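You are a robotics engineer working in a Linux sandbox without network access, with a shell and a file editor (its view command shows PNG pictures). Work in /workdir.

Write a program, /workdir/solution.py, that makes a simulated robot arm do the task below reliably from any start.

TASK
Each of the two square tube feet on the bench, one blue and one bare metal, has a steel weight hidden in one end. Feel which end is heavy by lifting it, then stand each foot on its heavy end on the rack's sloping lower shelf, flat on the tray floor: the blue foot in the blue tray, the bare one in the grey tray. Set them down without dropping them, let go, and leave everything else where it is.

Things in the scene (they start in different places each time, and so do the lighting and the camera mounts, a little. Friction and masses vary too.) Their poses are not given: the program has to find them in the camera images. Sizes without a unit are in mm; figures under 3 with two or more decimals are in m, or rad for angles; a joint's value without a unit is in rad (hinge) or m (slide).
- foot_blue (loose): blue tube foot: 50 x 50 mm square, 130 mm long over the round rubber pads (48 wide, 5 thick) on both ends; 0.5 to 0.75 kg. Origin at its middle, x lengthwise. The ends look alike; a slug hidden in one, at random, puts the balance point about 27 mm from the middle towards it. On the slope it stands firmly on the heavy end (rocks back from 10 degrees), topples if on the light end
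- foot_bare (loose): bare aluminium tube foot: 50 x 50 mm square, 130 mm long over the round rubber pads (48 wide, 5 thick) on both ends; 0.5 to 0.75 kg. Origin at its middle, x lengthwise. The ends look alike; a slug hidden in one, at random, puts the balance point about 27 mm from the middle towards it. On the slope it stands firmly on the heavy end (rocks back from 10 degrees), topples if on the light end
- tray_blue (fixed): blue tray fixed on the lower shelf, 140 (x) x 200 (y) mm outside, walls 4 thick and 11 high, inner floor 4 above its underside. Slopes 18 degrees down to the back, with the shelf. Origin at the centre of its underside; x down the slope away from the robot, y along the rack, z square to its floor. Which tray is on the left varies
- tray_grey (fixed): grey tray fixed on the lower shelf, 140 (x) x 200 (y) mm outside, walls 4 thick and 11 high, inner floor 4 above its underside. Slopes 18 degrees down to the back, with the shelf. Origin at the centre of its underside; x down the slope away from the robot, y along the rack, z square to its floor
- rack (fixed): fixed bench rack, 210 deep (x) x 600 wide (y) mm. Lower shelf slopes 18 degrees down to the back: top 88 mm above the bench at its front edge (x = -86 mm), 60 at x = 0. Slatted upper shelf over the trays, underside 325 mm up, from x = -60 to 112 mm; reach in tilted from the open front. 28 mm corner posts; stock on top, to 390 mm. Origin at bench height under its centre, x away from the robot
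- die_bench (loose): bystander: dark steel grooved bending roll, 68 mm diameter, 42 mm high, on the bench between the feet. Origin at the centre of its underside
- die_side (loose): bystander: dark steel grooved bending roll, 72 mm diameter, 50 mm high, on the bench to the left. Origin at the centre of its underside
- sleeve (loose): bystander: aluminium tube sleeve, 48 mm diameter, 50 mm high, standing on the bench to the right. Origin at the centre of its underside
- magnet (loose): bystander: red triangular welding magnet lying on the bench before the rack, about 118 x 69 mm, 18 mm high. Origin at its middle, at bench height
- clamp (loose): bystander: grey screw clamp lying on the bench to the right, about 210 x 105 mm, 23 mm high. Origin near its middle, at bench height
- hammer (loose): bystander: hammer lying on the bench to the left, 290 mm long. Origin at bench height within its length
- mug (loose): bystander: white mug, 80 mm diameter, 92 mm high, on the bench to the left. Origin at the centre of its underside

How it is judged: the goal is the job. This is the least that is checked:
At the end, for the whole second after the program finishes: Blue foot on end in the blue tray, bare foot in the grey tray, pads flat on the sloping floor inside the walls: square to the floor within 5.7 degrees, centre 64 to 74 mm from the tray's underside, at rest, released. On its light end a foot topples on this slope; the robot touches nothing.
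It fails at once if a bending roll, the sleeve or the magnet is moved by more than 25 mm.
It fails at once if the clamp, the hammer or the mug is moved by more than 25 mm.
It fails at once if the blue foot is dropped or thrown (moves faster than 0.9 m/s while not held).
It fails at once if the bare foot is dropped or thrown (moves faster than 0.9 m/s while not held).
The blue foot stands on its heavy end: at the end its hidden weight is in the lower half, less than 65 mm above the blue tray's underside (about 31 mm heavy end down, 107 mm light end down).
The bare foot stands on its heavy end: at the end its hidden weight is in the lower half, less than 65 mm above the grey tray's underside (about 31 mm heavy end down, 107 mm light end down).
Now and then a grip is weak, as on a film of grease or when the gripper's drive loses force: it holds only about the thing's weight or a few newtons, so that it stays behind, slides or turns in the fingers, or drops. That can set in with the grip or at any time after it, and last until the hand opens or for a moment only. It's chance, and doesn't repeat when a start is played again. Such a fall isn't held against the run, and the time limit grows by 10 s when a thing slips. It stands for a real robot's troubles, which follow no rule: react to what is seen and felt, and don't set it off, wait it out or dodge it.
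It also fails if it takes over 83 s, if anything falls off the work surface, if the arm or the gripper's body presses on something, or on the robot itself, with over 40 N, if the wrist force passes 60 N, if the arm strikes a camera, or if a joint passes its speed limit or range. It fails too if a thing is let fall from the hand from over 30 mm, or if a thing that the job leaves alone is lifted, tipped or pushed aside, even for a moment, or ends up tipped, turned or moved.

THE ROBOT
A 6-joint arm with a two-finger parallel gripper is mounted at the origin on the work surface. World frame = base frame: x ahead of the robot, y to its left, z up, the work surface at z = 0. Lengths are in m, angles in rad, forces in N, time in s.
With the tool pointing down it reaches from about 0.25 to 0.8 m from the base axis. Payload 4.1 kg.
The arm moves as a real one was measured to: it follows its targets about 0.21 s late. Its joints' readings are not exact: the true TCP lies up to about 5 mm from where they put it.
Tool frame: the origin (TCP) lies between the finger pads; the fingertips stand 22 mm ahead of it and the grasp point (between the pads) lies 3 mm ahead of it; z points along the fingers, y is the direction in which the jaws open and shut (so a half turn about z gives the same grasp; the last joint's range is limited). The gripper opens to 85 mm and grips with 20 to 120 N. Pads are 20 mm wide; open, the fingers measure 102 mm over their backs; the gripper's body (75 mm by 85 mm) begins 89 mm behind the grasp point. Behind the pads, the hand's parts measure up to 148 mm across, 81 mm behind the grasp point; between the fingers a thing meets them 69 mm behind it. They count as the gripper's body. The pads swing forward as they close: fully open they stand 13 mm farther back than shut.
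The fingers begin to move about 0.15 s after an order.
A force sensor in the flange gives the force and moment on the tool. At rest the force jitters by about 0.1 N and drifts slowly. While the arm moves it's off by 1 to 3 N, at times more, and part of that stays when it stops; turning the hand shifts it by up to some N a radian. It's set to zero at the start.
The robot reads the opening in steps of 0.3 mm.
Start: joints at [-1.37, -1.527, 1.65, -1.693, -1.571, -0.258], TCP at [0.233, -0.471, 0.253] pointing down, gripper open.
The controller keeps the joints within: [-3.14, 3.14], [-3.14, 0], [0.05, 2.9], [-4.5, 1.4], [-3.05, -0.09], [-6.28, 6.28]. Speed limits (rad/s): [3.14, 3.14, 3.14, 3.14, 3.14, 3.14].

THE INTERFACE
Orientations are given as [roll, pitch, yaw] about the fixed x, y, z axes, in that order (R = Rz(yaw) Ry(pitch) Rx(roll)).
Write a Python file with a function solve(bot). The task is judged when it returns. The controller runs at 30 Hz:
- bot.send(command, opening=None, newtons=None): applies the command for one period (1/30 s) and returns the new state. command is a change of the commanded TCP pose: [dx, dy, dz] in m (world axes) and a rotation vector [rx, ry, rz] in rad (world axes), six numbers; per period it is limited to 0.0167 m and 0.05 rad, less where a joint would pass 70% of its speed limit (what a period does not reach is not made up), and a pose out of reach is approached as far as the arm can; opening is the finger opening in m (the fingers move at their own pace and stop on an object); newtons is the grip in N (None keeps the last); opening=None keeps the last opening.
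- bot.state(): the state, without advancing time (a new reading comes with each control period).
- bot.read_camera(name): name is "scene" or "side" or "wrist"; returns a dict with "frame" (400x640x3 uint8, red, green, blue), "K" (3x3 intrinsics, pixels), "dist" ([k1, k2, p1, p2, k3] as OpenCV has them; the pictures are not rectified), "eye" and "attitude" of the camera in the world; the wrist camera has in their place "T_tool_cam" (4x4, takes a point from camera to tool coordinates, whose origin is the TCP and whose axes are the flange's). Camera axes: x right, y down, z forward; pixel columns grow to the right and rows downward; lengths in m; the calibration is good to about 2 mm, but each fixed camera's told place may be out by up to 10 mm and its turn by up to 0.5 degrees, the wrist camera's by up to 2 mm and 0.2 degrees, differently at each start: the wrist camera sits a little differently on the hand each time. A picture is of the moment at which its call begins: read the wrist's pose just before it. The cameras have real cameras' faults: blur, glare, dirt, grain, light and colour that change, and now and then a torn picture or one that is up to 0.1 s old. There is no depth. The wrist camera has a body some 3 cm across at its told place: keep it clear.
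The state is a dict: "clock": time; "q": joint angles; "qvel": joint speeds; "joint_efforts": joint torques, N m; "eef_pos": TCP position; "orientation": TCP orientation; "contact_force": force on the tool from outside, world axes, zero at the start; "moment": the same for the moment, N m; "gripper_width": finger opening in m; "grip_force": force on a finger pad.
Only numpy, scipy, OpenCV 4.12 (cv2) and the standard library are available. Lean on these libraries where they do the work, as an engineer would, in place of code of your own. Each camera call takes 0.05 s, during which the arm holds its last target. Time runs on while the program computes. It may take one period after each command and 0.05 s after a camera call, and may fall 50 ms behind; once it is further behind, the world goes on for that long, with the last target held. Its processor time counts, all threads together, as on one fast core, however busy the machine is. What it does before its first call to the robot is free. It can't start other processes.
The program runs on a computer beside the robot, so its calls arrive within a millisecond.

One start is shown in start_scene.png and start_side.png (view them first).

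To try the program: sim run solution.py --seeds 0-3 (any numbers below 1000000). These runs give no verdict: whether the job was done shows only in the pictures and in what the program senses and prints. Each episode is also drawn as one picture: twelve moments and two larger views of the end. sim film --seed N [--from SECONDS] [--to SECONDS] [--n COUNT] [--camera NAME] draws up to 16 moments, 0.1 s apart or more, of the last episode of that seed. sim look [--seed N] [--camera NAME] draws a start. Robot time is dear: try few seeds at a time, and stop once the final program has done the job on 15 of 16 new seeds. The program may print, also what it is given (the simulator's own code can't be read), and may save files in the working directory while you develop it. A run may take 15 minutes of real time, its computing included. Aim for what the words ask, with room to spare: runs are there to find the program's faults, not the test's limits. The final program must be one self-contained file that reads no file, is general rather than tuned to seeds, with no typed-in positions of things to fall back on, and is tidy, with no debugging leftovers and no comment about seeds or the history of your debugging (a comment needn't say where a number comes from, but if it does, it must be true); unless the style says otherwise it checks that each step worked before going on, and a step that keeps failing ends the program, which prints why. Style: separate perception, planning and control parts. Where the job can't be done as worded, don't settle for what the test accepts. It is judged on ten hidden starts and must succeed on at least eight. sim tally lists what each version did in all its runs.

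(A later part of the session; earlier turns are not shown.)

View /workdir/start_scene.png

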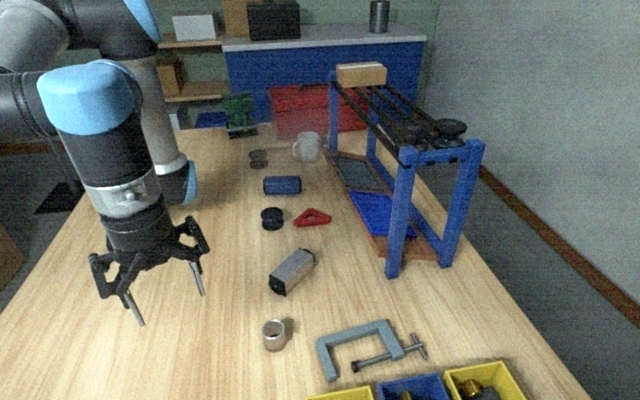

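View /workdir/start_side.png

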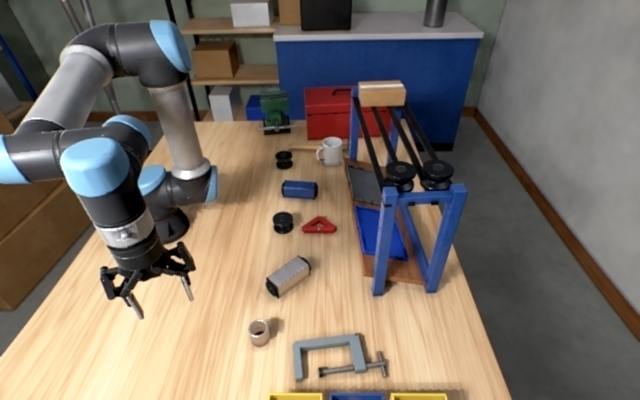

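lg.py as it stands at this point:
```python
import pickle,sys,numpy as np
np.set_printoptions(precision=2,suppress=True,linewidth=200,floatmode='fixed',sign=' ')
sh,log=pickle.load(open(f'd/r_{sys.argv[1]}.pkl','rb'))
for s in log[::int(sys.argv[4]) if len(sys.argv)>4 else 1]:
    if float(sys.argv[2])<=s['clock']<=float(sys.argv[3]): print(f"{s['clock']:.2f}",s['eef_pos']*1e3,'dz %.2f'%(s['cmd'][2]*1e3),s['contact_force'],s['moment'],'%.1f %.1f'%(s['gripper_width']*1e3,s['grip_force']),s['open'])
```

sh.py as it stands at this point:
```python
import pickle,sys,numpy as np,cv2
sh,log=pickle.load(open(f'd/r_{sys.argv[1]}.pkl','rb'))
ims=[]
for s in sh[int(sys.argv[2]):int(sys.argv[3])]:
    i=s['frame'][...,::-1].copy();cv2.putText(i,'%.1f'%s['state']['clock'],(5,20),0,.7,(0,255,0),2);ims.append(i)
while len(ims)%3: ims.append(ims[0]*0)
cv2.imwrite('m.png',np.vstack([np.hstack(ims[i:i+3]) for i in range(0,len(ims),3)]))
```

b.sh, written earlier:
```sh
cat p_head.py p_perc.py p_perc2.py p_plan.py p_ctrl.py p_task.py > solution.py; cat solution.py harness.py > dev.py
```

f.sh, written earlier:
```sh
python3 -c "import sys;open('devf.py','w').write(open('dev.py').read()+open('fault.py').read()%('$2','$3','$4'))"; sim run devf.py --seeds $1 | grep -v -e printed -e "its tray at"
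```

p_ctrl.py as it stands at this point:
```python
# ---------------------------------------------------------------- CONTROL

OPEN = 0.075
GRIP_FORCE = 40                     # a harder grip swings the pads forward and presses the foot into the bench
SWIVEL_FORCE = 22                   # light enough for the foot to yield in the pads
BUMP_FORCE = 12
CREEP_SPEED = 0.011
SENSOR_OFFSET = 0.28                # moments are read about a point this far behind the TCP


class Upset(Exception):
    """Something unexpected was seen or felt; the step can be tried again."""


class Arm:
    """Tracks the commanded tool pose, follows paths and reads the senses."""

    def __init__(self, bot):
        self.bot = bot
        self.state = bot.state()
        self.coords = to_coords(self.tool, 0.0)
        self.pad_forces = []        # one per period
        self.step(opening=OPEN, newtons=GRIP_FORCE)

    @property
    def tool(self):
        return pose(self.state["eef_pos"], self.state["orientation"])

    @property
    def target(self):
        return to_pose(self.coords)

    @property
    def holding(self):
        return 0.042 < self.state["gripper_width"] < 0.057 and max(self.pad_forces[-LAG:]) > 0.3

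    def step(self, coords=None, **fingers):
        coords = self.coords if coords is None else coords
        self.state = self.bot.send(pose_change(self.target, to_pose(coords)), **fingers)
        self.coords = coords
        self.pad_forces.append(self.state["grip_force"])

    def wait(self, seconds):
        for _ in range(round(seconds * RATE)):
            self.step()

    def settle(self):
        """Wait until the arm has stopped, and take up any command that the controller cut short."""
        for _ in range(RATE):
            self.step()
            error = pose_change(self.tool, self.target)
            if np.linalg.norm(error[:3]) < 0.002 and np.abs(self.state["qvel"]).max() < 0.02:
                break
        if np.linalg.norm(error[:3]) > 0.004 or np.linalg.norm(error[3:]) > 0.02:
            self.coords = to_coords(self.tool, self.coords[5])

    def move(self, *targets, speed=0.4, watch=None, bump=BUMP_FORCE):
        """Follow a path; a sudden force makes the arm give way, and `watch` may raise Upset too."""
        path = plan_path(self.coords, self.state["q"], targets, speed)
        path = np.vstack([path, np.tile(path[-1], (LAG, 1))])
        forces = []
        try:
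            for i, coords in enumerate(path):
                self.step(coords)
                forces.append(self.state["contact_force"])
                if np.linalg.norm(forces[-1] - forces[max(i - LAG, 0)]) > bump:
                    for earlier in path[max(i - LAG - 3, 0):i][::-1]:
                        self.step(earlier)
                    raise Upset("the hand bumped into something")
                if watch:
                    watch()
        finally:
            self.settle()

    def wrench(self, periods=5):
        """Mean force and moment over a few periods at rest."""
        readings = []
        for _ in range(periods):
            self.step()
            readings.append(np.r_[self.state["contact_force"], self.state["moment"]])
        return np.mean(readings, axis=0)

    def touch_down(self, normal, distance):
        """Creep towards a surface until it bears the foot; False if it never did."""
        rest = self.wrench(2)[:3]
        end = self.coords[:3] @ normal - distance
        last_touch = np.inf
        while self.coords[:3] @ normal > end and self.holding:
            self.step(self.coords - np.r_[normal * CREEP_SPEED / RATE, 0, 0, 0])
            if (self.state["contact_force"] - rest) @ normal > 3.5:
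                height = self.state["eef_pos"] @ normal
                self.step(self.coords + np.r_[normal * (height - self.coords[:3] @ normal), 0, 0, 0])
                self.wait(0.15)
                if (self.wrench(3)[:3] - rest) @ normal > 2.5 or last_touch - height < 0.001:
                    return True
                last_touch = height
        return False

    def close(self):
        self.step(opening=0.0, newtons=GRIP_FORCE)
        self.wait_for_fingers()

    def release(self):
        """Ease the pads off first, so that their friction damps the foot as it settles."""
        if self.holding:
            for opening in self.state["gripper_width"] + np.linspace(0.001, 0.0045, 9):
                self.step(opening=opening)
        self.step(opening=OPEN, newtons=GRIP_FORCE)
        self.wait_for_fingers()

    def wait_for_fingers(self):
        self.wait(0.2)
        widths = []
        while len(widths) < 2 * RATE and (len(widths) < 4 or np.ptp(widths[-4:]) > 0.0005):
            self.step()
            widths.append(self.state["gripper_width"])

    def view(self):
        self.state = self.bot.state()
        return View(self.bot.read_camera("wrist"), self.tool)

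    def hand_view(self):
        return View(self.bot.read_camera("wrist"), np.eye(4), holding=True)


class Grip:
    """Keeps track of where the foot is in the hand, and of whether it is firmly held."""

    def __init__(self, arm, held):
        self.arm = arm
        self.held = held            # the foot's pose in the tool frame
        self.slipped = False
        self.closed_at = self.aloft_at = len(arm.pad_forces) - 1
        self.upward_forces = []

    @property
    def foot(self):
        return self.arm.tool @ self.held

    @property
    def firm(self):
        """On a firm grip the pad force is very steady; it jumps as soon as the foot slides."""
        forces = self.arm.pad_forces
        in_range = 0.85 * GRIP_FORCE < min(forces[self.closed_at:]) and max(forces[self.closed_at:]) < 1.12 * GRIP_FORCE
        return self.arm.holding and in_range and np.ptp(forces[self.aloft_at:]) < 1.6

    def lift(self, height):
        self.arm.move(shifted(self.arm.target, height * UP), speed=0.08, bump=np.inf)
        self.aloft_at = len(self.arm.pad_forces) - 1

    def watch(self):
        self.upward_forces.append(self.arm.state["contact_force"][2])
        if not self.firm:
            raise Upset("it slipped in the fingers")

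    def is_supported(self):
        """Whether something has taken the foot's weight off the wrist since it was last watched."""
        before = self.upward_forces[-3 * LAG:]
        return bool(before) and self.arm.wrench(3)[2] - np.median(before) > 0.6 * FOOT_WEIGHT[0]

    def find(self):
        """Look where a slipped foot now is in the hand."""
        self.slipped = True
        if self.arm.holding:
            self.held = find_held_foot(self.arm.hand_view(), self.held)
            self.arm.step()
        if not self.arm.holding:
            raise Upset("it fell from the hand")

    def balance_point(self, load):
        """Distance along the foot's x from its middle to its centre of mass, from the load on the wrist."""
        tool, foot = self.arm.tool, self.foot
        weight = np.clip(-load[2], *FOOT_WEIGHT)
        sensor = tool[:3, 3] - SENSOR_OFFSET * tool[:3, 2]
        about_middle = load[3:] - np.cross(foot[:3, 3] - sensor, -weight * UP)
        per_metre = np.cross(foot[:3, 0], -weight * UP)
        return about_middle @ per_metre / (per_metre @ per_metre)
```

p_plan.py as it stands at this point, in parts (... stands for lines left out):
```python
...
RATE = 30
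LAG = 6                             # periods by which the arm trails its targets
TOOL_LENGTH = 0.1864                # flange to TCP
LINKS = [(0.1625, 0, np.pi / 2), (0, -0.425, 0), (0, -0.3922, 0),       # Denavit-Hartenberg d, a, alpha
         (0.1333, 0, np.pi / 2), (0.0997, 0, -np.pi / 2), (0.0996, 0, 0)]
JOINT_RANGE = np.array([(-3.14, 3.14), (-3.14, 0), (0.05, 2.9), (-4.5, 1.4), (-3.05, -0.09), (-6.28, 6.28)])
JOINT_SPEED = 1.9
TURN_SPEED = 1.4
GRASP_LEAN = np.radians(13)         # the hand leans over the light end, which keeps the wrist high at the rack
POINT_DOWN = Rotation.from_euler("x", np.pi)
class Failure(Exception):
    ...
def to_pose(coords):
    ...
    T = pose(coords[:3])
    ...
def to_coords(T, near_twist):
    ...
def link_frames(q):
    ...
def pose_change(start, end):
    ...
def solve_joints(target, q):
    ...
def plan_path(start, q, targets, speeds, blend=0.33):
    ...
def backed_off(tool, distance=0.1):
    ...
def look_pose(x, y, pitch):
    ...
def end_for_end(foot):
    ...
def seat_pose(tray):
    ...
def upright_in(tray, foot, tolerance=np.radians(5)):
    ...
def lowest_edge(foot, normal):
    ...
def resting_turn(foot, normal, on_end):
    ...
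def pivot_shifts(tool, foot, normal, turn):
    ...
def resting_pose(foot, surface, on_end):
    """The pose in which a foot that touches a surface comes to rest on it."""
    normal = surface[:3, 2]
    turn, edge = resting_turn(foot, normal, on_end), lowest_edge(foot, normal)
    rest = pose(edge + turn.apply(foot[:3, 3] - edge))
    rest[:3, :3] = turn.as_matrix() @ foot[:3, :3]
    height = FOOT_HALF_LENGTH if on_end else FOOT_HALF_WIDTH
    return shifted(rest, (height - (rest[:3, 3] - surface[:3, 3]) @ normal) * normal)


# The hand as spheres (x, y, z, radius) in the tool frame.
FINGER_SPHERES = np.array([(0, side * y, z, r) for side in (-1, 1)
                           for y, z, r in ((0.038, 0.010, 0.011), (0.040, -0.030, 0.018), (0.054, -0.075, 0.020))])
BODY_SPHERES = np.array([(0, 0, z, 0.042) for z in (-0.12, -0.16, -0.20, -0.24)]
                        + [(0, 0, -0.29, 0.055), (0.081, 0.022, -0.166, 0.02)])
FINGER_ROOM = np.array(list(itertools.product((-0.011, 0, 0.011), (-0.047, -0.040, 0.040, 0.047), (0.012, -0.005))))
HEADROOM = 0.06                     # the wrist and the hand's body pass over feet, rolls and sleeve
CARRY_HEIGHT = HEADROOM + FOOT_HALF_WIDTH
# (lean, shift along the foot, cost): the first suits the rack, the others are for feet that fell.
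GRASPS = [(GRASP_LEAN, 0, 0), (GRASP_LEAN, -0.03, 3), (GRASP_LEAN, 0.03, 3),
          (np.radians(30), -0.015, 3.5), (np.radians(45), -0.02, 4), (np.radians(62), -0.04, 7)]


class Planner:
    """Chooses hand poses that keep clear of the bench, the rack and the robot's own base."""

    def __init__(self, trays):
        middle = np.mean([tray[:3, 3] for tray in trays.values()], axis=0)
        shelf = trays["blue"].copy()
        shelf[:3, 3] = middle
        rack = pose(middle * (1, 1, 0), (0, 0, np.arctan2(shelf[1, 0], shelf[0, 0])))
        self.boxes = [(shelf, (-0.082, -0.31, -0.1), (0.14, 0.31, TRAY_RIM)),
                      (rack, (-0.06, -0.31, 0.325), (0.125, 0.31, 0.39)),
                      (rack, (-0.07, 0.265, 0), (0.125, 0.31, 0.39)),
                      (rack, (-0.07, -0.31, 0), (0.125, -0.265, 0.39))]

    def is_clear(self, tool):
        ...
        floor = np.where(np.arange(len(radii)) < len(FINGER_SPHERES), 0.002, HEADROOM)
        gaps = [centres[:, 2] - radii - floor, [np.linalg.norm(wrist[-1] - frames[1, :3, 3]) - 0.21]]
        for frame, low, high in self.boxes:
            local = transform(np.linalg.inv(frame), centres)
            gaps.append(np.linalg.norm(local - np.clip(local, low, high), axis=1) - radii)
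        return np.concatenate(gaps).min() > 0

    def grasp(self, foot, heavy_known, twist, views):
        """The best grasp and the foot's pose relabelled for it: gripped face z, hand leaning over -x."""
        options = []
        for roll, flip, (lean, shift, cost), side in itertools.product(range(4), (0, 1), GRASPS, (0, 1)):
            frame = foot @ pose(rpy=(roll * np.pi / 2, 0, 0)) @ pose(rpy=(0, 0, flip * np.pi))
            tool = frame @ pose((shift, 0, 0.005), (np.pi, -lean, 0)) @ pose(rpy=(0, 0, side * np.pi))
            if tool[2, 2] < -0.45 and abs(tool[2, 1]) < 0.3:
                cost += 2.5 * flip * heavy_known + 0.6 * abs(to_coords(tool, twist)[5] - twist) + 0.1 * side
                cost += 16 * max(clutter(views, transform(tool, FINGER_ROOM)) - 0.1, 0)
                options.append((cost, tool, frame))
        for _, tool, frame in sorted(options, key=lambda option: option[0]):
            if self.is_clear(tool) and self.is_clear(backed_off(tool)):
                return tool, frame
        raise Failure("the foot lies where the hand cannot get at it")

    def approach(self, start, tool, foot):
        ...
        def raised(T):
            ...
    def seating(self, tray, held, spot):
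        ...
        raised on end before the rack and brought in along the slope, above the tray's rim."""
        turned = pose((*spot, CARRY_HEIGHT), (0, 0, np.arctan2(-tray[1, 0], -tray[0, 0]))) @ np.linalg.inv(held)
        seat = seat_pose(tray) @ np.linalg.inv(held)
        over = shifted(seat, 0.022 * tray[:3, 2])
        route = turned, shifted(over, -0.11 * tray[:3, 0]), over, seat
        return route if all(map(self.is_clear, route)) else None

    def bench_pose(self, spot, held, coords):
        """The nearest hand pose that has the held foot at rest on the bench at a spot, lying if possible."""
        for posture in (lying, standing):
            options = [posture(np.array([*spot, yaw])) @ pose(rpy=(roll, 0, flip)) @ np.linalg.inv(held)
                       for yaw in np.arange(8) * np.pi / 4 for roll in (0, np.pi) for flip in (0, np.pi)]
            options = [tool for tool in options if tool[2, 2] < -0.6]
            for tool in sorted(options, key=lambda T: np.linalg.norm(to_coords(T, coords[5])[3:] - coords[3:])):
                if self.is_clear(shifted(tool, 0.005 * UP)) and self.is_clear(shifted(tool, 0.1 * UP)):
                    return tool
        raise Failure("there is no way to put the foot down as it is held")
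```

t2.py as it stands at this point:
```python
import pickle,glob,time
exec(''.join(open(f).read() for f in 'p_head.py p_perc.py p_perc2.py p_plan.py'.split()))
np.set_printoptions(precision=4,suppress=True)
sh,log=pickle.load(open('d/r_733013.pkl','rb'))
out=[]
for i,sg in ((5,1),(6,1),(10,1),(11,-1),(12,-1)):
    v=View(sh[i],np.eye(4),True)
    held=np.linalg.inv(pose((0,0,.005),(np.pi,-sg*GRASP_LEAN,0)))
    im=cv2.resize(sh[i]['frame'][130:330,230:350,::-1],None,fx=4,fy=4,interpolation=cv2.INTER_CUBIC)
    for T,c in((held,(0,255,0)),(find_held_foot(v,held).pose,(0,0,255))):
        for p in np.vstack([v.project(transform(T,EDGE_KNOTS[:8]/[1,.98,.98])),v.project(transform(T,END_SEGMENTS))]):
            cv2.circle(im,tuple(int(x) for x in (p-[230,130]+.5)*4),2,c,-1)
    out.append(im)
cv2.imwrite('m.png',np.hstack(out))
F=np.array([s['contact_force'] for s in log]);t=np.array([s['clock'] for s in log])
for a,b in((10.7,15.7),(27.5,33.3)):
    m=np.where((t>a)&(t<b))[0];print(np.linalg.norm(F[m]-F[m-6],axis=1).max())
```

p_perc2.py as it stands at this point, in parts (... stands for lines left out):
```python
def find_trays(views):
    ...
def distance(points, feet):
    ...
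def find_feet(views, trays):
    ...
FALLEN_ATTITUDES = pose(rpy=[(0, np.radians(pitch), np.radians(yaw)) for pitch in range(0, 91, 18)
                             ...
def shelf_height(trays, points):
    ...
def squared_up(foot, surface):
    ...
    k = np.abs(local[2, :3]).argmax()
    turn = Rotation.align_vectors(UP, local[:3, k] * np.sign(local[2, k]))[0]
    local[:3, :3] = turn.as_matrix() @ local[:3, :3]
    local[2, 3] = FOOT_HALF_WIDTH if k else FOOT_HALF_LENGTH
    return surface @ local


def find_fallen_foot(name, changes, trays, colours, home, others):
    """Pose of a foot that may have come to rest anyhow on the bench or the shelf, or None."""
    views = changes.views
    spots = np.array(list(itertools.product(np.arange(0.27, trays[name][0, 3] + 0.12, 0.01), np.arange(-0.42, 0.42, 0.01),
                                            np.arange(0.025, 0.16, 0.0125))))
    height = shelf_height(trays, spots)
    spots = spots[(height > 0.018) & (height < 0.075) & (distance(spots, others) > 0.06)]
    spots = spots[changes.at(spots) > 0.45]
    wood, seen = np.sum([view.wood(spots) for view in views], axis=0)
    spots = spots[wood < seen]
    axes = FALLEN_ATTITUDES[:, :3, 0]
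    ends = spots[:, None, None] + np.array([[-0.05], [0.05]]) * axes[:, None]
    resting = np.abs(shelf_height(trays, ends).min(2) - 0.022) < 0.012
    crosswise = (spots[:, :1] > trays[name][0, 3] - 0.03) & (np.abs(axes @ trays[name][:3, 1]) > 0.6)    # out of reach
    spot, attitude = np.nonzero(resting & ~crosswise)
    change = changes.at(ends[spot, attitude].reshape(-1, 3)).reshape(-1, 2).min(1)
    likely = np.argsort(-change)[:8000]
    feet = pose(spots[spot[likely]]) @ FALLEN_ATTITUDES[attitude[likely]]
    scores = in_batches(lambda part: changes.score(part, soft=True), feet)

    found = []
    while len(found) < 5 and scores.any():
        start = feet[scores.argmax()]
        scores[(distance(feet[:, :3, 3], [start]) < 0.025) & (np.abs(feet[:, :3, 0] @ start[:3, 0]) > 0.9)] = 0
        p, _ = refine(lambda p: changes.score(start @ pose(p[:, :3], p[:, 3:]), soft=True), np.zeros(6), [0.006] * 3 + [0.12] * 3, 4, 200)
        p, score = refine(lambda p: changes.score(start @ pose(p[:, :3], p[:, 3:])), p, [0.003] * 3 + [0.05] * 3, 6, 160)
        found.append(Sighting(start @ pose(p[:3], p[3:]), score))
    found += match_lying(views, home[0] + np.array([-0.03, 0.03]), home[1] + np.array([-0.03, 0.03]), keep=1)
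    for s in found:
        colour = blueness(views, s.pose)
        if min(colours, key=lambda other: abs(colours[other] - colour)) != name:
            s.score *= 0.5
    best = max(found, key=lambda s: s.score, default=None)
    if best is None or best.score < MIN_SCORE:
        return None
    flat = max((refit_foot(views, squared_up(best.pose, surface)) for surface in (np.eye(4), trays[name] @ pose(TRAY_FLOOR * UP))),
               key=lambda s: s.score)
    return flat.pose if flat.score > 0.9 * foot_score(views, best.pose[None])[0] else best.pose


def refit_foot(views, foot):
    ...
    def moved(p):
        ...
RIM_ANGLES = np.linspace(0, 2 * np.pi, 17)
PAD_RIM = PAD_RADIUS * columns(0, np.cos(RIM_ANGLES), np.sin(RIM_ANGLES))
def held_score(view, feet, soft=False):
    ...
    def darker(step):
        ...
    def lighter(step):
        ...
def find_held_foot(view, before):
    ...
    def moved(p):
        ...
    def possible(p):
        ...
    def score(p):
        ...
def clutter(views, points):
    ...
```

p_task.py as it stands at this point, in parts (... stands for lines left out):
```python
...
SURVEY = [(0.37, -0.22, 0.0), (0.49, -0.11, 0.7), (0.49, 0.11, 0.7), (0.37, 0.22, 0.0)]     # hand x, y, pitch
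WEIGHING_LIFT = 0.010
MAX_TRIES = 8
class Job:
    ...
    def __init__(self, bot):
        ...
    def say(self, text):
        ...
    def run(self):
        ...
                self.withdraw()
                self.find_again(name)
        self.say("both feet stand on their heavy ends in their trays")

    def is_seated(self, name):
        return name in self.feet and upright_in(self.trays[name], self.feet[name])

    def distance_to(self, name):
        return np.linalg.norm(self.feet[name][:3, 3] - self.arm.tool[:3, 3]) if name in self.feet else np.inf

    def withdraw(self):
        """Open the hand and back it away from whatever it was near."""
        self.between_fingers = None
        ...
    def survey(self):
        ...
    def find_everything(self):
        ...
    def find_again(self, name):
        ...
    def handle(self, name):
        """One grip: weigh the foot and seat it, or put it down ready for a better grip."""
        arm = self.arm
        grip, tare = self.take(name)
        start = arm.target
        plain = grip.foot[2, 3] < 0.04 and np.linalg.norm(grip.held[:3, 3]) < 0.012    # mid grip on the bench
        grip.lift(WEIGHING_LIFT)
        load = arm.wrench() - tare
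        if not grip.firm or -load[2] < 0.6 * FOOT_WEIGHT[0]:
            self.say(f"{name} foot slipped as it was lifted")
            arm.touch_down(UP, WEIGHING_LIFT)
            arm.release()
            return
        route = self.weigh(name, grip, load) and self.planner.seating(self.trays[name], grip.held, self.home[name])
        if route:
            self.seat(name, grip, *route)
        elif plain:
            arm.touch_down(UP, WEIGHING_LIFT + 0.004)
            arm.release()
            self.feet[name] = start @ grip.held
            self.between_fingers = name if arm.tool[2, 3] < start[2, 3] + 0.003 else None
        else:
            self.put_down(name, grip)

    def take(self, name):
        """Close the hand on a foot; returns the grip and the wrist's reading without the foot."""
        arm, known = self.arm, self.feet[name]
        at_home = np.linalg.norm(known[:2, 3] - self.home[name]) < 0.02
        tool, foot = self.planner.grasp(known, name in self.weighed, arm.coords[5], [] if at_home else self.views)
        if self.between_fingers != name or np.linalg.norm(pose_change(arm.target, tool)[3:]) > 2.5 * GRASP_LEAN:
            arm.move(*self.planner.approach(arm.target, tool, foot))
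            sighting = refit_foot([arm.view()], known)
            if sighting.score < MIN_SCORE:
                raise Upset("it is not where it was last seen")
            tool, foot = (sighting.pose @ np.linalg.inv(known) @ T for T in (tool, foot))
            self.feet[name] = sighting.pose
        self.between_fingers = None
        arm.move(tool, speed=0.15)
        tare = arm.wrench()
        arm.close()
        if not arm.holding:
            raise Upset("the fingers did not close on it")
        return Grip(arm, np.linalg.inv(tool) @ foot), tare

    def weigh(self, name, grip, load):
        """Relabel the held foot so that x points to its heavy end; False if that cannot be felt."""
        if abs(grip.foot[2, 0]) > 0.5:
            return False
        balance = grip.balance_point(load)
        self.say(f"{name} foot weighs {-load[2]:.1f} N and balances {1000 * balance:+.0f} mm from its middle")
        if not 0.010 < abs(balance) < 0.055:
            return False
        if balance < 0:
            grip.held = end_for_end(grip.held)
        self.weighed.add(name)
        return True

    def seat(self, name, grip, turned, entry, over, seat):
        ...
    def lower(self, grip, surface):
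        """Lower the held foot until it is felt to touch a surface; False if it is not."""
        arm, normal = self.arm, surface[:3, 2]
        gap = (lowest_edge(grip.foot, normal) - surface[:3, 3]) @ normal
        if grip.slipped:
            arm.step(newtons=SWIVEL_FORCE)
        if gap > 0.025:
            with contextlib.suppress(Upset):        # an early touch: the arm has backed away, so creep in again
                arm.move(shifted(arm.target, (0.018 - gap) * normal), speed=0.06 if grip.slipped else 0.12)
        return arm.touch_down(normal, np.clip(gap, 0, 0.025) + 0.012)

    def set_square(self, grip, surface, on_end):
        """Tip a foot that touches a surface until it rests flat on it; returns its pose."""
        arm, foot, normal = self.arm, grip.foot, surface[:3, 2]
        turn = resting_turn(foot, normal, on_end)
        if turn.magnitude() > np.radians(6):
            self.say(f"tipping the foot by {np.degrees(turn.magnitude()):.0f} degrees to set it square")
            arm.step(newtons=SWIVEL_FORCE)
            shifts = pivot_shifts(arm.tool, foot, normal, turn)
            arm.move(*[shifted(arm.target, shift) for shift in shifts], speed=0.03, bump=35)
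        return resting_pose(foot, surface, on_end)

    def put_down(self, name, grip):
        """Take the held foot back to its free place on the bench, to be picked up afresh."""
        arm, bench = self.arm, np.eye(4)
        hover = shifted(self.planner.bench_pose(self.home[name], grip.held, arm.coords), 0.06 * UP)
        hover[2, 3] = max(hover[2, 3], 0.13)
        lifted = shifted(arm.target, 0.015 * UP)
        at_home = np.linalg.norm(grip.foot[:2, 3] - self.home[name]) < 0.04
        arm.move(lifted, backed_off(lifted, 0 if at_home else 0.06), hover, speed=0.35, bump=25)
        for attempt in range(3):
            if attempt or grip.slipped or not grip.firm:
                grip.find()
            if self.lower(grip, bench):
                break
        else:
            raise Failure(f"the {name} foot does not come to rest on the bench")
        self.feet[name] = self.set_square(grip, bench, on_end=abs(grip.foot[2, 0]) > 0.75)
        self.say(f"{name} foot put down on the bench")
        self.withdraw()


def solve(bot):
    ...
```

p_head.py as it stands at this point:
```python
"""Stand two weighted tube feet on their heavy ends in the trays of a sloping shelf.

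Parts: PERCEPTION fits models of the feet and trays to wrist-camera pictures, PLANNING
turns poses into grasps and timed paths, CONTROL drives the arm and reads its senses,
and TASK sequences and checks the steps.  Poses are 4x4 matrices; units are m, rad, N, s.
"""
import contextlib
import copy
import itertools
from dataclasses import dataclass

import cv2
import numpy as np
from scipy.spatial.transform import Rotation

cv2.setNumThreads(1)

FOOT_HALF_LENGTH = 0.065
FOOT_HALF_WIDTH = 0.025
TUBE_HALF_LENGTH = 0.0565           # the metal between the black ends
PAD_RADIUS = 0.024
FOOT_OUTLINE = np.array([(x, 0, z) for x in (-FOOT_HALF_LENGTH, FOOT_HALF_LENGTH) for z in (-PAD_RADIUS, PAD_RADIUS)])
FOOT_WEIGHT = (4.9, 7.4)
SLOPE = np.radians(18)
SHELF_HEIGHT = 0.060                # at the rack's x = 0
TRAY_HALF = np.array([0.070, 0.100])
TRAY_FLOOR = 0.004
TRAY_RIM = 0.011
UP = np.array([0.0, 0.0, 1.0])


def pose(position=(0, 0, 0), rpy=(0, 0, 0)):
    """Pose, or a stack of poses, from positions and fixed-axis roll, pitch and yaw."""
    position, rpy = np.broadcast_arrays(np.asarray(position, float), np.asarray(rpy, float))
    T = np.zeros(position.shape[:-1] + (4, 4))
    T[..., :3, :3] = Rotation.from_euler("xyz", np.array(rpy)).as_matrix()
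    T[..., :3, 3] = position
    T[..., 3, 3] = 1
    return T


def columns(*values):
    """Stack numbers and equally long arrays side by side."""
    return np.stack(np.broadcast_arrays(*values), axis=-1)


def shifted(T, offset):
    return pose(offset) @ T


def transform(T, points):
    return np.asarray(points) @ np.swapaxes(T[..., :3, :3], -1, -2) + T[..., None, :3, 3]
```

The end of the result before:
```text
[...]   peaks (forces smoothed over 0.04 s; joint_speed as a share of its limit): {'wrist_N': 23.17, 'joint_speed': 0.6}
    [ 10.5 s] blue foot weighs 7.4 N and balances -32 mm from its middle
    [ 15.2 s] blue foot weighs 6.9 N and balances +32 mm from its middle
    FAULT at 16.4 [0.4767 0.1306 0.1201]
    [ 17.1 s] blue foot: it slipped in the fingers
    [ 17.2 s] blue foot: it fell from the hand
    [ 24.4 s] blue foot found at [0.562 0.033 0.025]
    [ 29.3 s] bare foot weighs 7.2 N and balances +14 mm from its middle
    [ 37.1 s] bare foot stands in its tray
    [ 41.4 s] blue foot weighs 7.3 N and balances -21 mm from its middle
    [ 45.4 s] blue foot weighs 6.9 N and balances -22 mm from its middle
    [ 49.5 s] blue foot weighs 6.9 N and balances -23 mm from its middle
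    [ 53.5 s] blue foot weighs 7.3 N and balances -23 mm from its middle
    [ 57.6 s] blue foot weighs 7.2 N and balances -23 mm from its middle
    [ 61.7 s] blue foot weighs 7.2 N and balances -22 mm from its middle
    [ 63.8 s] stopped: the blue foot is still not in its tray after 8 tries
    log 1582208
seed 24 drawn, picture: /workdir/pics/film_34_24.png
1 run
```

```bash
cd /workdir; python3 lg.py 678398 43.8 55 5; python3 sh.py 678398 6 30;  sim film --seed 21 --from 44 --to 55 --n 12 --camera side
```

View /workdir/m.png

```text
43.80 [ 730.27 -116.66   94.60] dz 0.00 [ 0.80  0.44  0.65] [ 0.30  1.34 -0.04] 75.1 0.0 0.075
43.97 [ 730.59 -116.74   94.41] dz 0.00 [ 1.09  0.28  0.79] [ 0.30  1.34 -0.04] 75.1 0.0 0.0
44.13 [ 730.65 -116.76   94.37] dz 0.00 [ 0.99  0.36  0.59] [ 0.31  1.33 -0.04] 64.2 0.0 0.0
44.30 [ 730.79 -116.66   94.61] dz 0.00 [ 4.13  0.11  0.74] [ 0.33  0.70  0.18] 47.8 41.6 0.0
44.47 [ 730.81 -116.68   94.60] dz 0.58 [ 3.97  0.42  0.88] [ 0.34  0.71  0.19] 47.8 41.6 0.0
44.63 [ 730.56 -116.64   95.39] dz 1.42 [ 2.05  0.44 -3.98] [ 0.61  2.17  0.05] 47.8 41.6 0.0
44.80 [ 730.28 -116.64   99.57] dz 0.00 [ 1.14 -0.06 -5.38] [ 0.66  2.97 -0.03] 47.8 41.5 0.0
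44.97 [ 730.28 -116.64  102.23] dz 0.00 [ 1.25 -0.02 -5.82] [ 0.66  2.97 -0.03] 47.8 41.5 0.0
45.13 [ 730.27 -116.64  102.87] dz 0.00 [ 1.16 -0.25 -5.79] [ 0.66  2.99 -0.02] 47.8 41.5 0.0
45.30 [ 730.21 -116.63  103.08] dz 3.79 [ 1.28 -0.33 -6.44] [ 0.68  3.05 -0.02] 47.8 41.5 0.0
45.47 [ 725.41 -115.62  111.56] dz 5.97 [ 2.83 -0.36 -6.91] [ 0.67  3.02 -0.06] 47.8 41.4 0.0
45.63 [ 701.32 -106.75  135.33] dz 0.59 [ 0.98 -1.67 -5.69] [ 0.44  2.82 -0.29] 47.8 41.4 0.0
45.80 [669.72 -77.68 149.65] dz 0.27 [ 2.15 -0.71 -4.00] [ 0.50  2.66 -0.16] 47.8 41.4 0.0
45.97 [638.02 -35.24 153.38] dz 0.27 [ 0.06  1.25 -5.59] [ 0.50  2.27 -0.06] 47.8 41.4 0.0
46.13 [ 605.14   11.10  154.72] dz 0.27 [ 4.04 -1.31 -0.68] [-0.43 -0.50 -0.30] 47.8 41.8 0.0
46.30 [ 572.24   57.96  157.28] dz 0.27 [ 5.17 -4.19  1.55] [-1.44 -1.81 -0.58] 47.8 42.9 0.0
46.47 [ 537.74  105.75  158.32] dz 0.27 [ 1.88 -2.58 -0.53] [-0.87 -1.43 -0.35] 47.8 41.4 0.0
46.63 [ 502.24  153.71  158.91] dz 0.27 [-1.44  0.84 -7.10] [ 0.19 -0.17  0.03] 47.5 42.6 0.0
46.80 [ 468.08  200.72  160.62] dz 0.14 [-1.99  0.91 -5.41] [ 0.23 -0.81  0.00] 47.5 42.6 0.0
46.97 [ 441.49  236.47  162.54] dz 0.00 [-2.60  2.32 -6.01] [ 0.37 -1.19 -0.09] 47.5 42.6 0.0
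47.13 [ 431.29  249.52  163.98] dz 0.00 [-2.20  1.30 -5.80] [ 0.13 -1.52 -0.01] 47.5 42.6 0.0
47.30 [ 428.76  252.63  164.44] dz 0.00 [-2.09  0.42 -6.09] [ 0.03 -1.60  0.03] 47.5 42.6 0.0
47.87 [ 428.05  253.49  164.62] dz 0.00 [-2.25  0.53 -6.04] [ 0.01 -1.63  0.03] 47.5 42.6 0.0
48.03 [ 428.05  253.50  164.51] dz -1.20 [-2.38  0.48 -5.95] [-0.01 -1.63  0.05] 47.5 42.6 0.0
48.20 [ 428.11  253.51  161.69] dz -2.00 [-2.58  0.48 -5.85] [ 0.02 -1.61  0.04] 47.5 42.6 0.0
48.37 [ 428.10  253.51  154.13] dz -2.00 [-2.24  0.44 -5.59] [ 0.01 -1.61  0.04] 47.5 42.6 0.0
48.53 [ 428.08  253.50  144.81] dz -0.82 [-2.27  0.57 -5.99] [ 0.01 -1.65  0.05] 47.5 42.6 0.0
48.70 [ 428.03  253.49  137.72] dz 0.00 [-1.52  0.29 -6.19] [ 0.00 -1.64  0.02] 47.5 42.6 0.0
48.87 [ 428.00  253.49  135.24] dz 0.00 [-2.18  0.19 -5.56] [ 0.02 -1.63  0.05] 47.5 42.6 0.0
49.03 [ 428.02  253.49  134.66] dz -0.37 [-2.15  0.31 -5.44] [ 0.02 -1.62  0.04] 47.5 42.6 0.0
49.20 [ 428.03  253.49  133.83] dz -0.37 [-2.16  0.35 -5.50] [ 0.03 -1.63  0.04] 47.5 42.6 0.0
49.37 [ 428.03  253.49  132.28] dz -0.37 [-1.96  0.66 -5.58] [ 0.02 -1.63  0.04] 47.5 42.6 0.0
49.53 [ 428.02  253.49  130.50] dz -0.37 [-2.31  0.54 -5.69] [ 0.03 -1.63  0.04] 47.5 42.6 0.0
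49.70 [ 428.02  253.49  128.68] dz -0.37 [-2.40  0.63 -5.67] [ 0.02 -1.64  0.05] 47.5 42.6 0.0
49.87 [ 428.02  253.49  126.86] dz -0.37 [-2.18  0.45 -5.90] [ 0.02 -1.62  0.04] 47.5 42.6 0.0
50.03 [ 428.02  253.49  125.03] dz -0.37 [-2.69  0.98 -5.85] [-0.01 -1.64  0.03] 47.5 42.6 0.0
50.20 [ 428.02  253.49  123.19] dz -0.37 [-2.41  0.91 -5.92] [-0.02 -1.64  0.04] 47.5 42.6 0.0
50.37 [ 428.02  253.49  121.36] dz -0.37 [-2.44  1.02 -5.97] [-0.01 -1.64  0.04] 47.5 42.6 0.0
50.53 [ 428.02  253.49  119.53] dz -0.37 [-2.64  0.83 -5.93] [ 0.00 -1.64  0.04] 47.5 42.6 0.0
50.70 [ 428.01  253.49  117.69] dz -0.37 [-2.56  0.54 -5.62] [ 0.01 -1.64  0.05] 47.5 42.6 0.0
50.87 [ 428.01  253.49  115.86] dz -0.37 [-2.33  0.77 -5.54] [ 0.00 -1.63  0.03] 47.5 42.6 0.0
51.03 [ 428.00  253.49  114.03] dz -0.37 [-2.64  0.74 -5.00] [-0.01 -1.47  0.04] 47.5 42.7 0.0
51.20 [ 427.77  253.53  112.75] dz 0.00 [-5.52  0.48  1.43] [-0.10 -0.03  0.04] 47.5 43.2 0.0
51.37 [ 427.87  253.53  113.04] dz 0.00 [-4.57  0.49 -1.19] [-0.10 -0.56  0.03] 47.5 43.0 0.0
51.53 [ 427.88  253.52  113.16] dz -0.24 [-4.14  0.30 -1.49] [-0.06 -0.72  0.04] 47.5 43.0 0.0
51.70 [ 427.20  253.53  112.68] dz -0.59 [-3.45  0.21  0.01] [-0.10 -0.71  0.06] 47.5 43.1 0.0
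51.87 [ 424.69  253.53  110.89] dz -0.59 [-2.65  0.00  4.94] [-0.21 -0.67  0.05] 47.5 43.6 0.0
52.03 [ 421.04  253.55  108.43] dz -0.59 [-4.12  0.32  8.58] [-0.20  0.05  0.03] 47.5 43.9 0.0
52.20 [ 416.87  253.60  105.63] dz -0.59 [-6.60 -0.21 10.46] [-0.31  0.98  0.05] 47.5 43.9 0.0
52.37 [ 412.73  253.66  102.69] dz -0.60 [-7.57  0.66 11.24] [-0.17  1.32 -0.00] 47.5 43.9 0.0
52.53 [ 408.66  253.66   99.65] dz -0.71 [-7.36  0.28 10.95] [-0.17  1.26  0.01] 47.5 43.9 0.0
52.70 [ 404.76  253.69   96.38] dz -0.72 [-10.29   0.44  12.24] [ 0.05  1.91 -0.03] 47.5 43.9 0.0
52.87 [ 401.01  253.70   92.87] dz -0.72 [-11.71   0.40  12.92] [-0.11  2.38  0.01] 47.5 44.2 0.0
53.03 [ 397.40  253.73   89.27] dz -0.72 [-12.39   0.66  12.56] [ 0.05  2.65 -0.03] 47.5 44.3 0.0
53.20 [ 393.94  253.69   85.60] dz -0.72 [-11.54   0.36  11.00] [-0.08  2.36  0.05] 47.5 44.4 0.0
53.37 [ 390.56  253.67   81.91] dz -0.80 [-11.22   0.15   9.07] [-0.02  1.85  0.03] 47.5 44.4 0.0
53.53 [ 387.35  253.61   78.05] dz -0.85 [-10.67  -0.60   7.75] [-0.24  1.77  0.08] 47.5 44.4 0.0
53.70 [ 384.48  253.59   73.91] dz -0.85 [-9.66  0.04  6.42] [-0.11  1.16  0.06] 47.5 44.3 0.0
53.87 [ 381.89  253.57   69.67] dz -0.85 [-9.41 -0.23  5.18] [-0.28  0.95  0.08] 47.5 44.2 0.0
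54.03 [ 379.24  253.53   65.40] dz -0.85 [-8.28 -0.49  4.28] [-0.31  0.70  0.08] 47.5 44.0 0.0
54.20 [ 376.64  253.50   61.12] dz -0.87 [-7.65 -0.90  3.47] [-0.29  0.39  0.06] 47.5 43.8 0.0
54.37 [ 374.15  253.46   56.80] dz -0.93 [-6.53 -0.89  1.84] [-0.25  0.02  0.08] 47.5 43.6 0.0
54.53 [ 372.05  253.48   52.26] dz -0.93 [-5.98 -0.95  1.06] [-0.29 -0.16  0.08] 47.5 43.4 0.0
54.70 [ 370.23  253.46   47.61] dz -0.93 [-6.32 -1.09  0.97] [-0.34 -0.26  0.09] 47.5 43.2 0.0
54.87 [ 368.50  253.41   43.10] dz -0.93 [-5.59 -5.26 31.14] [-1.19  3.42  0.52] 47.5 45.5 0.0
picture: /workdir/pics/part_1_21.png
```

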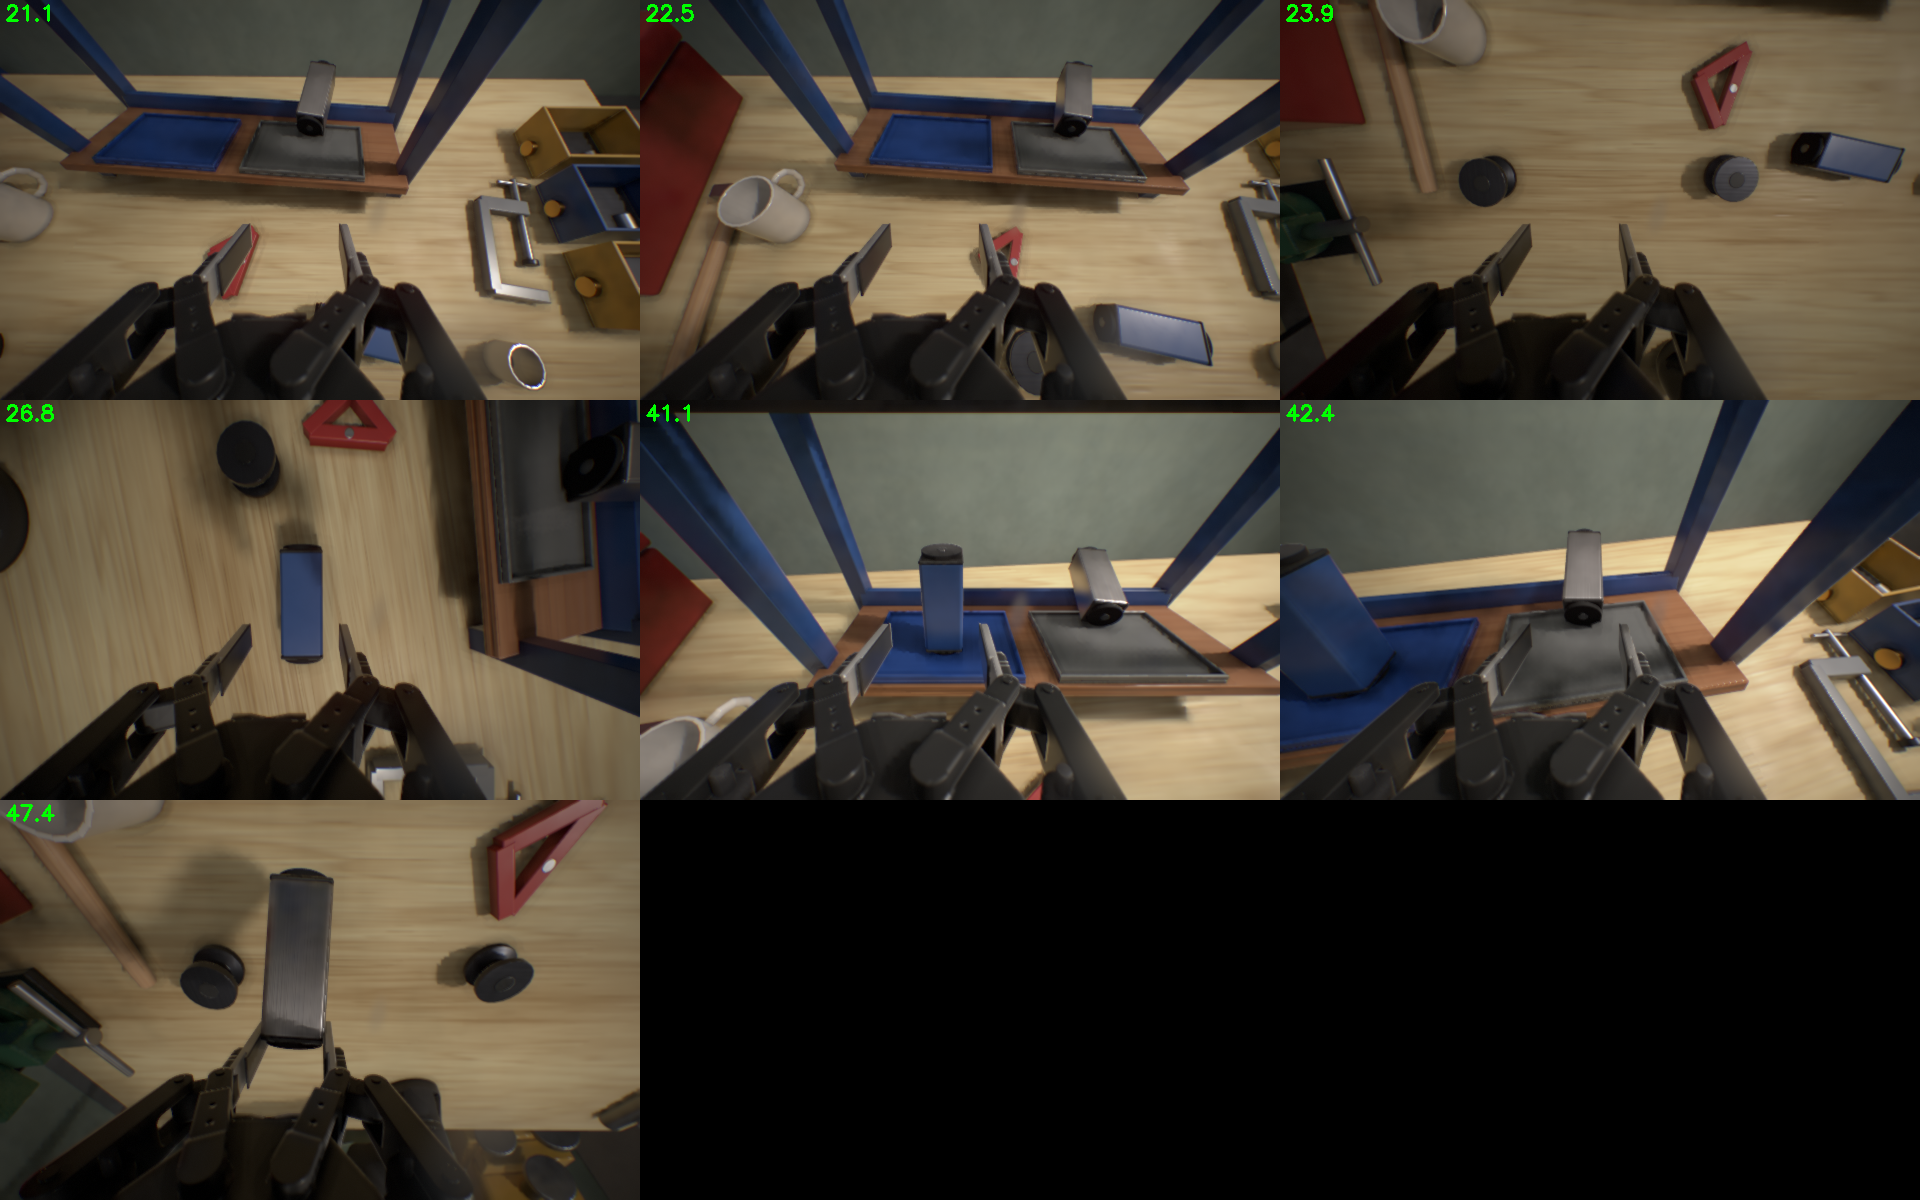

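```bash
cd /workdir; python3 - <<'E'
s=open('p_ctrl.py').read()
import re
s=re.sub(r"SWIVEL_FORCE = .*\n","",s)
s=s.replace("self.step(opening=OPEN, newtons=GRIP_FORCE)\n        self.wait_for","self.step(opening=OPEN)\n        self.wait_for").replace("self.step(opening=0.0, newtons=GRIP_FORCE)","self.step(opening=0.0)")
s=s.replace("        self.slipped = False\n","").replace("        self.slipped = True\n","")
open('p_ctrl.py','w').write(s)

s=open('p_plan.py').read()
s=s.replace("(np.radians(45), -0.02, 4), (np.radians(62), -0.04, 7)","(np.radians(45), -0.02, 4), (np.radians(62), -0.025, 7)")
s=s.replace("        self.boxes = [","        self.rack = rack\n        self.boxes = [")
s=s.replace('''    def grasp(self''','''    def depth_in_rack(self, foot):
        """How far a foot reaches past a line a little before the shelf's front edge."""
        return transform(np.linalg.inv(self.rack) @ foot, FOOT_OUTLINE)[:, 0].max() + 0.11

    def grasp(self''')
s=s.replace('''        options = []
        for roll, flip''','''        options = []
        views = views if self.depth_in_rack(foot) < 0.06 else []        # clutter is judged against the bench's wood
        for roll, flip''')
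s=s.replace('''    def bench_pose(''','''    def way_out(self, tool, held):
        """Hand poses that take a held foot up and straight out of the rack, if it is in it."""
        lifted = backed_off(shifted(tool, 0.015 * UP), 0.04)
        depth = self.depth_in_rack(lifted @ held)
        rise = max(0.115 - transform(lifted @ held, FOOT_OUTLINE)[:, 2].min(), 0)
        out = shifted(lifted, rise * UP - depth * self.rack[:3, 0])
        return [shifted(tool, 0.015 * UP), lifted] + [out] * int(depth > 0)

    def bench_pose(''')
open('p_plan.py','w').write(s)

s=open('p_perc2.py').read()
a=s.index("        p, _ = refine(lambda p: changes.score(start");b=s.index("    found += match_lying(views, home")
s=s[:a]+"        found.append(free_fit(changes.score, start))\n"+s[b:]
s=s.replace('''def find_fallen_foot(''','''def free_fit(score, foot):
    """Refine a foot's pose under a score function, without assuming what it rests on."""
    def moved(p):
        return foot @ pose(p[..., :3], p[..., 3:])

    p, _ = refine(lambda p: score(moved(p), soft=True), np.zeros(6), [0.006] * 3 + [0.12] * 3, 4, 200)
    p, best = refine(lambda p: score(moved(p)), p, [0.003] * 3 + [0.05] * 3, 6, 160)
    return Sighting(moved(p), best)


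def find_fallen_foot(''')
open('p_perc2.py','w').write(s)

s=open('p_task.py').read()
s=s.replace('''        plain = grip.foot[2, 3] < 0.04 and np.linalg.norm(grip.held[:3, 3]) < 0.012    # mid grip on the bench
''','''        lay_at_home = self.at_home(name) and grip.foot[2, 3] < FOOT_HALF_WIDTH + 0.005
''').replace("        elif plain:","        elif lay_at_home:")
s=s.replace('''        at_home = np.linalg.norm(known[:2, 3] - self.home[name]) < 0.02
''','').replace("[] if at_home else self.views","[] if self.at_home(name) else self.views")
s=s.replace('''    def distance_to(''','''    def at_home(self, name):
        return np.linalg.norm(self.feet[name][:2, 3] - self.home[name]) < 0.03

    def distance_to(''')
s=s.replace('''            sighting = refit_foot([arm.view()], known)
''','''            if np.abs(known[2, :3]).max() > 0.9999:         # flat on the bench
                sighting = refit_foot([arm.view()], known)
            else:
                sighting = free_fit(functools.partial(foot_score, [arm.view(), *self.views]), known)
''')
s=s.replace("0.010 < abs(balance)","0.008 < abs(balance)")
s=s.replace('''        if grip.slipped:
            arm.step(newtons=SWIVEL_FORCE)
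''','').replace("speed=0.06 if grip.slipped else 0.12","speed=0.1 if grip.firm else 0.04")
s=s.replace('''            arm.step(newtons=SWIVEL_FORCE)
            shifts = pivot_shifts(arm.tool, foot, normal, turn)
            arm.move(*[shifted(arm.target, shift) for shift in shifts], speed=0.03, bump=35)
''','''            targets = [shifted(arm.target, shift) for shift in pivot_shifts(arm.tool, foot, normal, turn)]
            with contextlib.suppress(Upset):        # it came flat early
                arm.move(*targets, speed=(0.025, 0.025, 0.018, CREEP_SPEED))
''')
a=s.index("        hover = shifted(self.planner.bench_pose");b=s.index("        self.feet[name] = self.set_square(grip, bench")
s=s[:a]+'''
        def hover():
            above = shifted(self.planner.bench_pose(self.home[name], grip.held, arm.coords), 0.06 * UP)
            return shifted(above, max(0.13 - above[2, 3], 0) * UP)

        arm.move(*self.planner.way_out(arm.target, grip.held), hover(), speed=0.35, bump=25)
        if not grip.firm:
            grip.find()
            if np.abs(grip.foot[2, :3]).max() < np.cos(np.radians(20)):     # far from both lying and standing
                arm.move(hover(), speed=0.2)
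                grip.find()
        if not self.lower(grip, bench):
            grip.find()
            if not self.lower(grip, bench):
                raise Upset("it does not come to rest on the bench")
'''+s[b:]
open('p_task.py','w').write(s)
s=open('p_head.py').read()
open('p_head.py','w').write(s.replace("import itertools","import functools\nimport itertools"))
E
sh b.sh; OPENBLAS_NUM_THREADS=1 python3 t5.py 678398:16:bare 1146909:42:bare 874368:42:blue 1582208:18:blue 1483858:18:blue; sh f.sh 21 0.66 0.0522 12; sh f.sh 24 0.12 0.0516 6; sh f.sh 25 0.12 0.0516 3;  sh f.sh 26 0.685 0.0518 5
```

```text
678398:16:bare bare 4.4 s
  [ 0.765 -0.124  0.084] axis [-0.962  0.235  0.138] [0.465] -0.09876874397191414 [0.648] False
  grasp [ 0.742 -0.118  0.093] [ 0.781 -0.214 -0.586] [ 0.007 -0.     0.024] 61.999999999999986
  rest [ 0.454 -0.224  0.09 ] [-0.332  0.332 -0.883] -0.7853981633974483 -0.20943058928963967
1146909:42:bare bare 3.9 s
  [ 0.766 -0.145  0.086] axis [ 1.     0.013 -0.012] [0.538] -0.0889833615320618 [0.561] False
  grasp [ 0.746 -0.145  0.092] [ 0.699  0.005 -0.715] [-0.011  0.     0.018] 45.000000000000014
  rest [ 0.43 -0.22  0.03] [ 0.707 -0.    -0.707] -3.141592653589793 -3.125731083785732
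874368:42:blue blue 3.3 s
  [ 0.734 -0.154  0.088] axis [ 0.989 -0.022 -0.147] [0.445] 0.7957368298534783 [0.625] False
  grasp [ 0.715 -0.153  0.096] [ 0.595 -0.036 -0.803] [-0.011  0.     0.018] 45.000000000000014
  rest [ 0.43 -0.22  0.03] [ 0.707 -0.    -0.707] -3.141592653589793 3.1344049567120633
1582208:18:blue blue 5.2 s
  [0.562 0.033 0.025] axis [-0.99   0.142  0.   ] [0.539] 0.5347645214122259 [0.669] False
  grasp [0.562 0.033 0.03 ] [ 0.223 -0.032 -0.974] [-0.001  0.     0.005] 13.000000000000002
  rest [ 0.45 -0.22  0.03] [ 0.225 -0.    -0.974] -2.3391705779917264e-16 -0.14292278466290942
1483858:18:blue blue 5.0 s
  [ 0.579 -0.048  0.077] axis [-0.611  0.283 -0.74 ] [0.555] 0.5897307538636285 [0.798] False
  grasp [ 0.576 -0.048  0.081] [ 0.59  -0.04  -0.806] [ 0.001 -0.     0.005] 12.999999999999998
  rest [ 0.45 -0.22  0.03] [-0.225  0.    -0.974] -6.579955883880344e-17 -0.31719926181836333
seed 21: ran (67.63 s, 1.53 s of it while the program computed)
  peaks (forces smoothed over 0.04 s; joint_speed as a share of its limit): {'wrist_N': 28.9, 'joint_speed': 0.61}
    [ 10.1 s] bare foot weighs 7.0 N and balances +18 mm from its middle
    FAULT at 14.4 [ 0.6644 -0.1074  0.1661]
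    [ 15.0 s] bare foot: it slipped in the fingers
    [ 15.1 s] bare foot: it fell from the hand
    [ 24.1 s] bare foot found at [ 0.762 -0.124  0.085]
    [ 29.9 s] blue foot weighs 6.4 N and balances -31 mm from its middle
    [ 34.6 s] blue foot weighs 6.3 N and balances +28 mm from its middle
    [ 41.4 s] blue foot stands in its tray
    [ 47.4 s] bare foot weighs 6.8 N and balances -31 mm from its middle
    [ 53.8 s] bare foot put down on the bench
    [ 60.2 s] bare foot weighs 6.6 N and balances +24 mm from its middle
    [ 66.3 s] bare foot stands in its tray
    [ 66.3 s] both feet stand on their heavy ends in their trays
    log 678398
seed 21 drawn, picture: /workdir/pics/film_35_21.png
1 run
seed 24: ran (73.65 s, 2.47 s of it while the program computed)
  peaks (forces smoothed over 0.04 s; joint_speed as a share of its limit): {'wrist_N': 23.2, 'joint_speed': 0.6}
    [ 10.5 s] blue foot slipped as it was lifted
    [ 15.9 s] blue foot weighs 7.2 N and balances -31 mm from its middle
    [ 20.6 s] blue foot weighs 7.4 N and balances +28 mm from its middle
    FAULT at 21.9 [0.4808 0.1225 0.1221]
    [ 22.6 s] blue foot: it slipped in the fingers
    [ 22.7 s] blue foot: it fell from the hand
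    [ 29.9 s] blue foot found at [0.561 0.037 0.025]
    [ 35.3 s] bare foot weighs 6.6 N and balances +25 mm from its middle
    [ 43.1 s] bare foot stands in its tray
    [ 47.4 s] blue foot slipped as it was lifted
    [ 52.8 s] blue foot weighs 7.3 N and balances -23 mm from its middle
    [ 59.4 s] tipping the foot by 13 degrees to set it square
    [ 60.3 s] blue foot put down on the bench
    [ 66.0 s] blue foot weighs 7.4 N and balances +19 mm from its middle
    [ 72.3 s] blue foot stands in its tray
    [ 72.3 s] both feet stand on their heavy ends in their trays
    log 1582208
seed 24 drawn, picture: /workdir/pics/film_36_24.png
1 run
seed 25: ran (70.53 s, 2.03 s of it while the program computed)
  peaks (forces smoothed over 0.04 s; joint_speed as a share of its limit): {'wrist_N': 35.19, 'joint_speed': 0.6}
    [ 10.2 s] blue foot weighs 6.2 N and balances -27 mm from its middle
    [ 14.8 s] blue foot slipped as it was lifted
    [ 20.3 s] blue foot weighs 6.3 N and balances +20 mm from its middle
    FAULT at 21.8 [0.5004 0.0676 0.1218]
    [ 22.6 s] blue foot: it slipped in the fingers
    [ 22.7 s] blue foot: it fell from the hand
    [ 29.8 s] blue foot found at [ 0.553 -0.067  0.025]
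    [ 35.3 s] blue foot weighs 6.4 N and balances -28 mm from its middle
    [ 41.8 s] tipping the foot by 11 degrees to set it square
    [ 42.6 s] blue foot put down on the bench
    [ 48.3 s] blue foot weighs 6.1 N and balances +24 mm from its middle
    [ 54.0 s] blue foot stands in its tray
    [ 58.3 s] bare foot weighs 6.9 N and balances -24 mm from its middle
    [ 63.0 s] bare foot weighs 6.9 N and balances +28 mm from its middle
    [ 69.2 s] bare foot stands in its tray
    [ 69.2 s] both feet stand on their heavy ends in their trays
    log 912408
seed 25 drawn, picture: /workdir/pics/film_37_25.png
1 run
seed 26: ran (42.88 s, 1.86 s of it while the program computed)
  peaks (forces smoothed over 0.04 s; joint_speed as a share of its limit): {'wrist_N': 26.11, 'joint_speed': 0.59}
    [ 10.9 s] bare foot weighs 7.0 N and balances +24 mm from its middle
    FAULT at 14.5 [ 0.6871 -0.1537  0.1577]
    [ 15.7 s] bare foot: it slipped in the fingers
    [ 18.0 s] bare foot: it is not seen standing in its tray
    [ 25.3 s] bare foot found at [ 0.709 -0.155  0.129]
    [ 31.0 s] blue foot weighs 6.2 N and balances -25 mm from its middle
    [ 35.6 s] blue foot weighs 6.0 N and balances +27 mm from its middle
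    [ 41.5 s] blue foot stands in its tray
    [ 41.5 s] both feet stand on their heavy ends in their trays
    log 1198504
seed 26 drawn, picture: /workdir/pics/film_38_26.png
1 run
```

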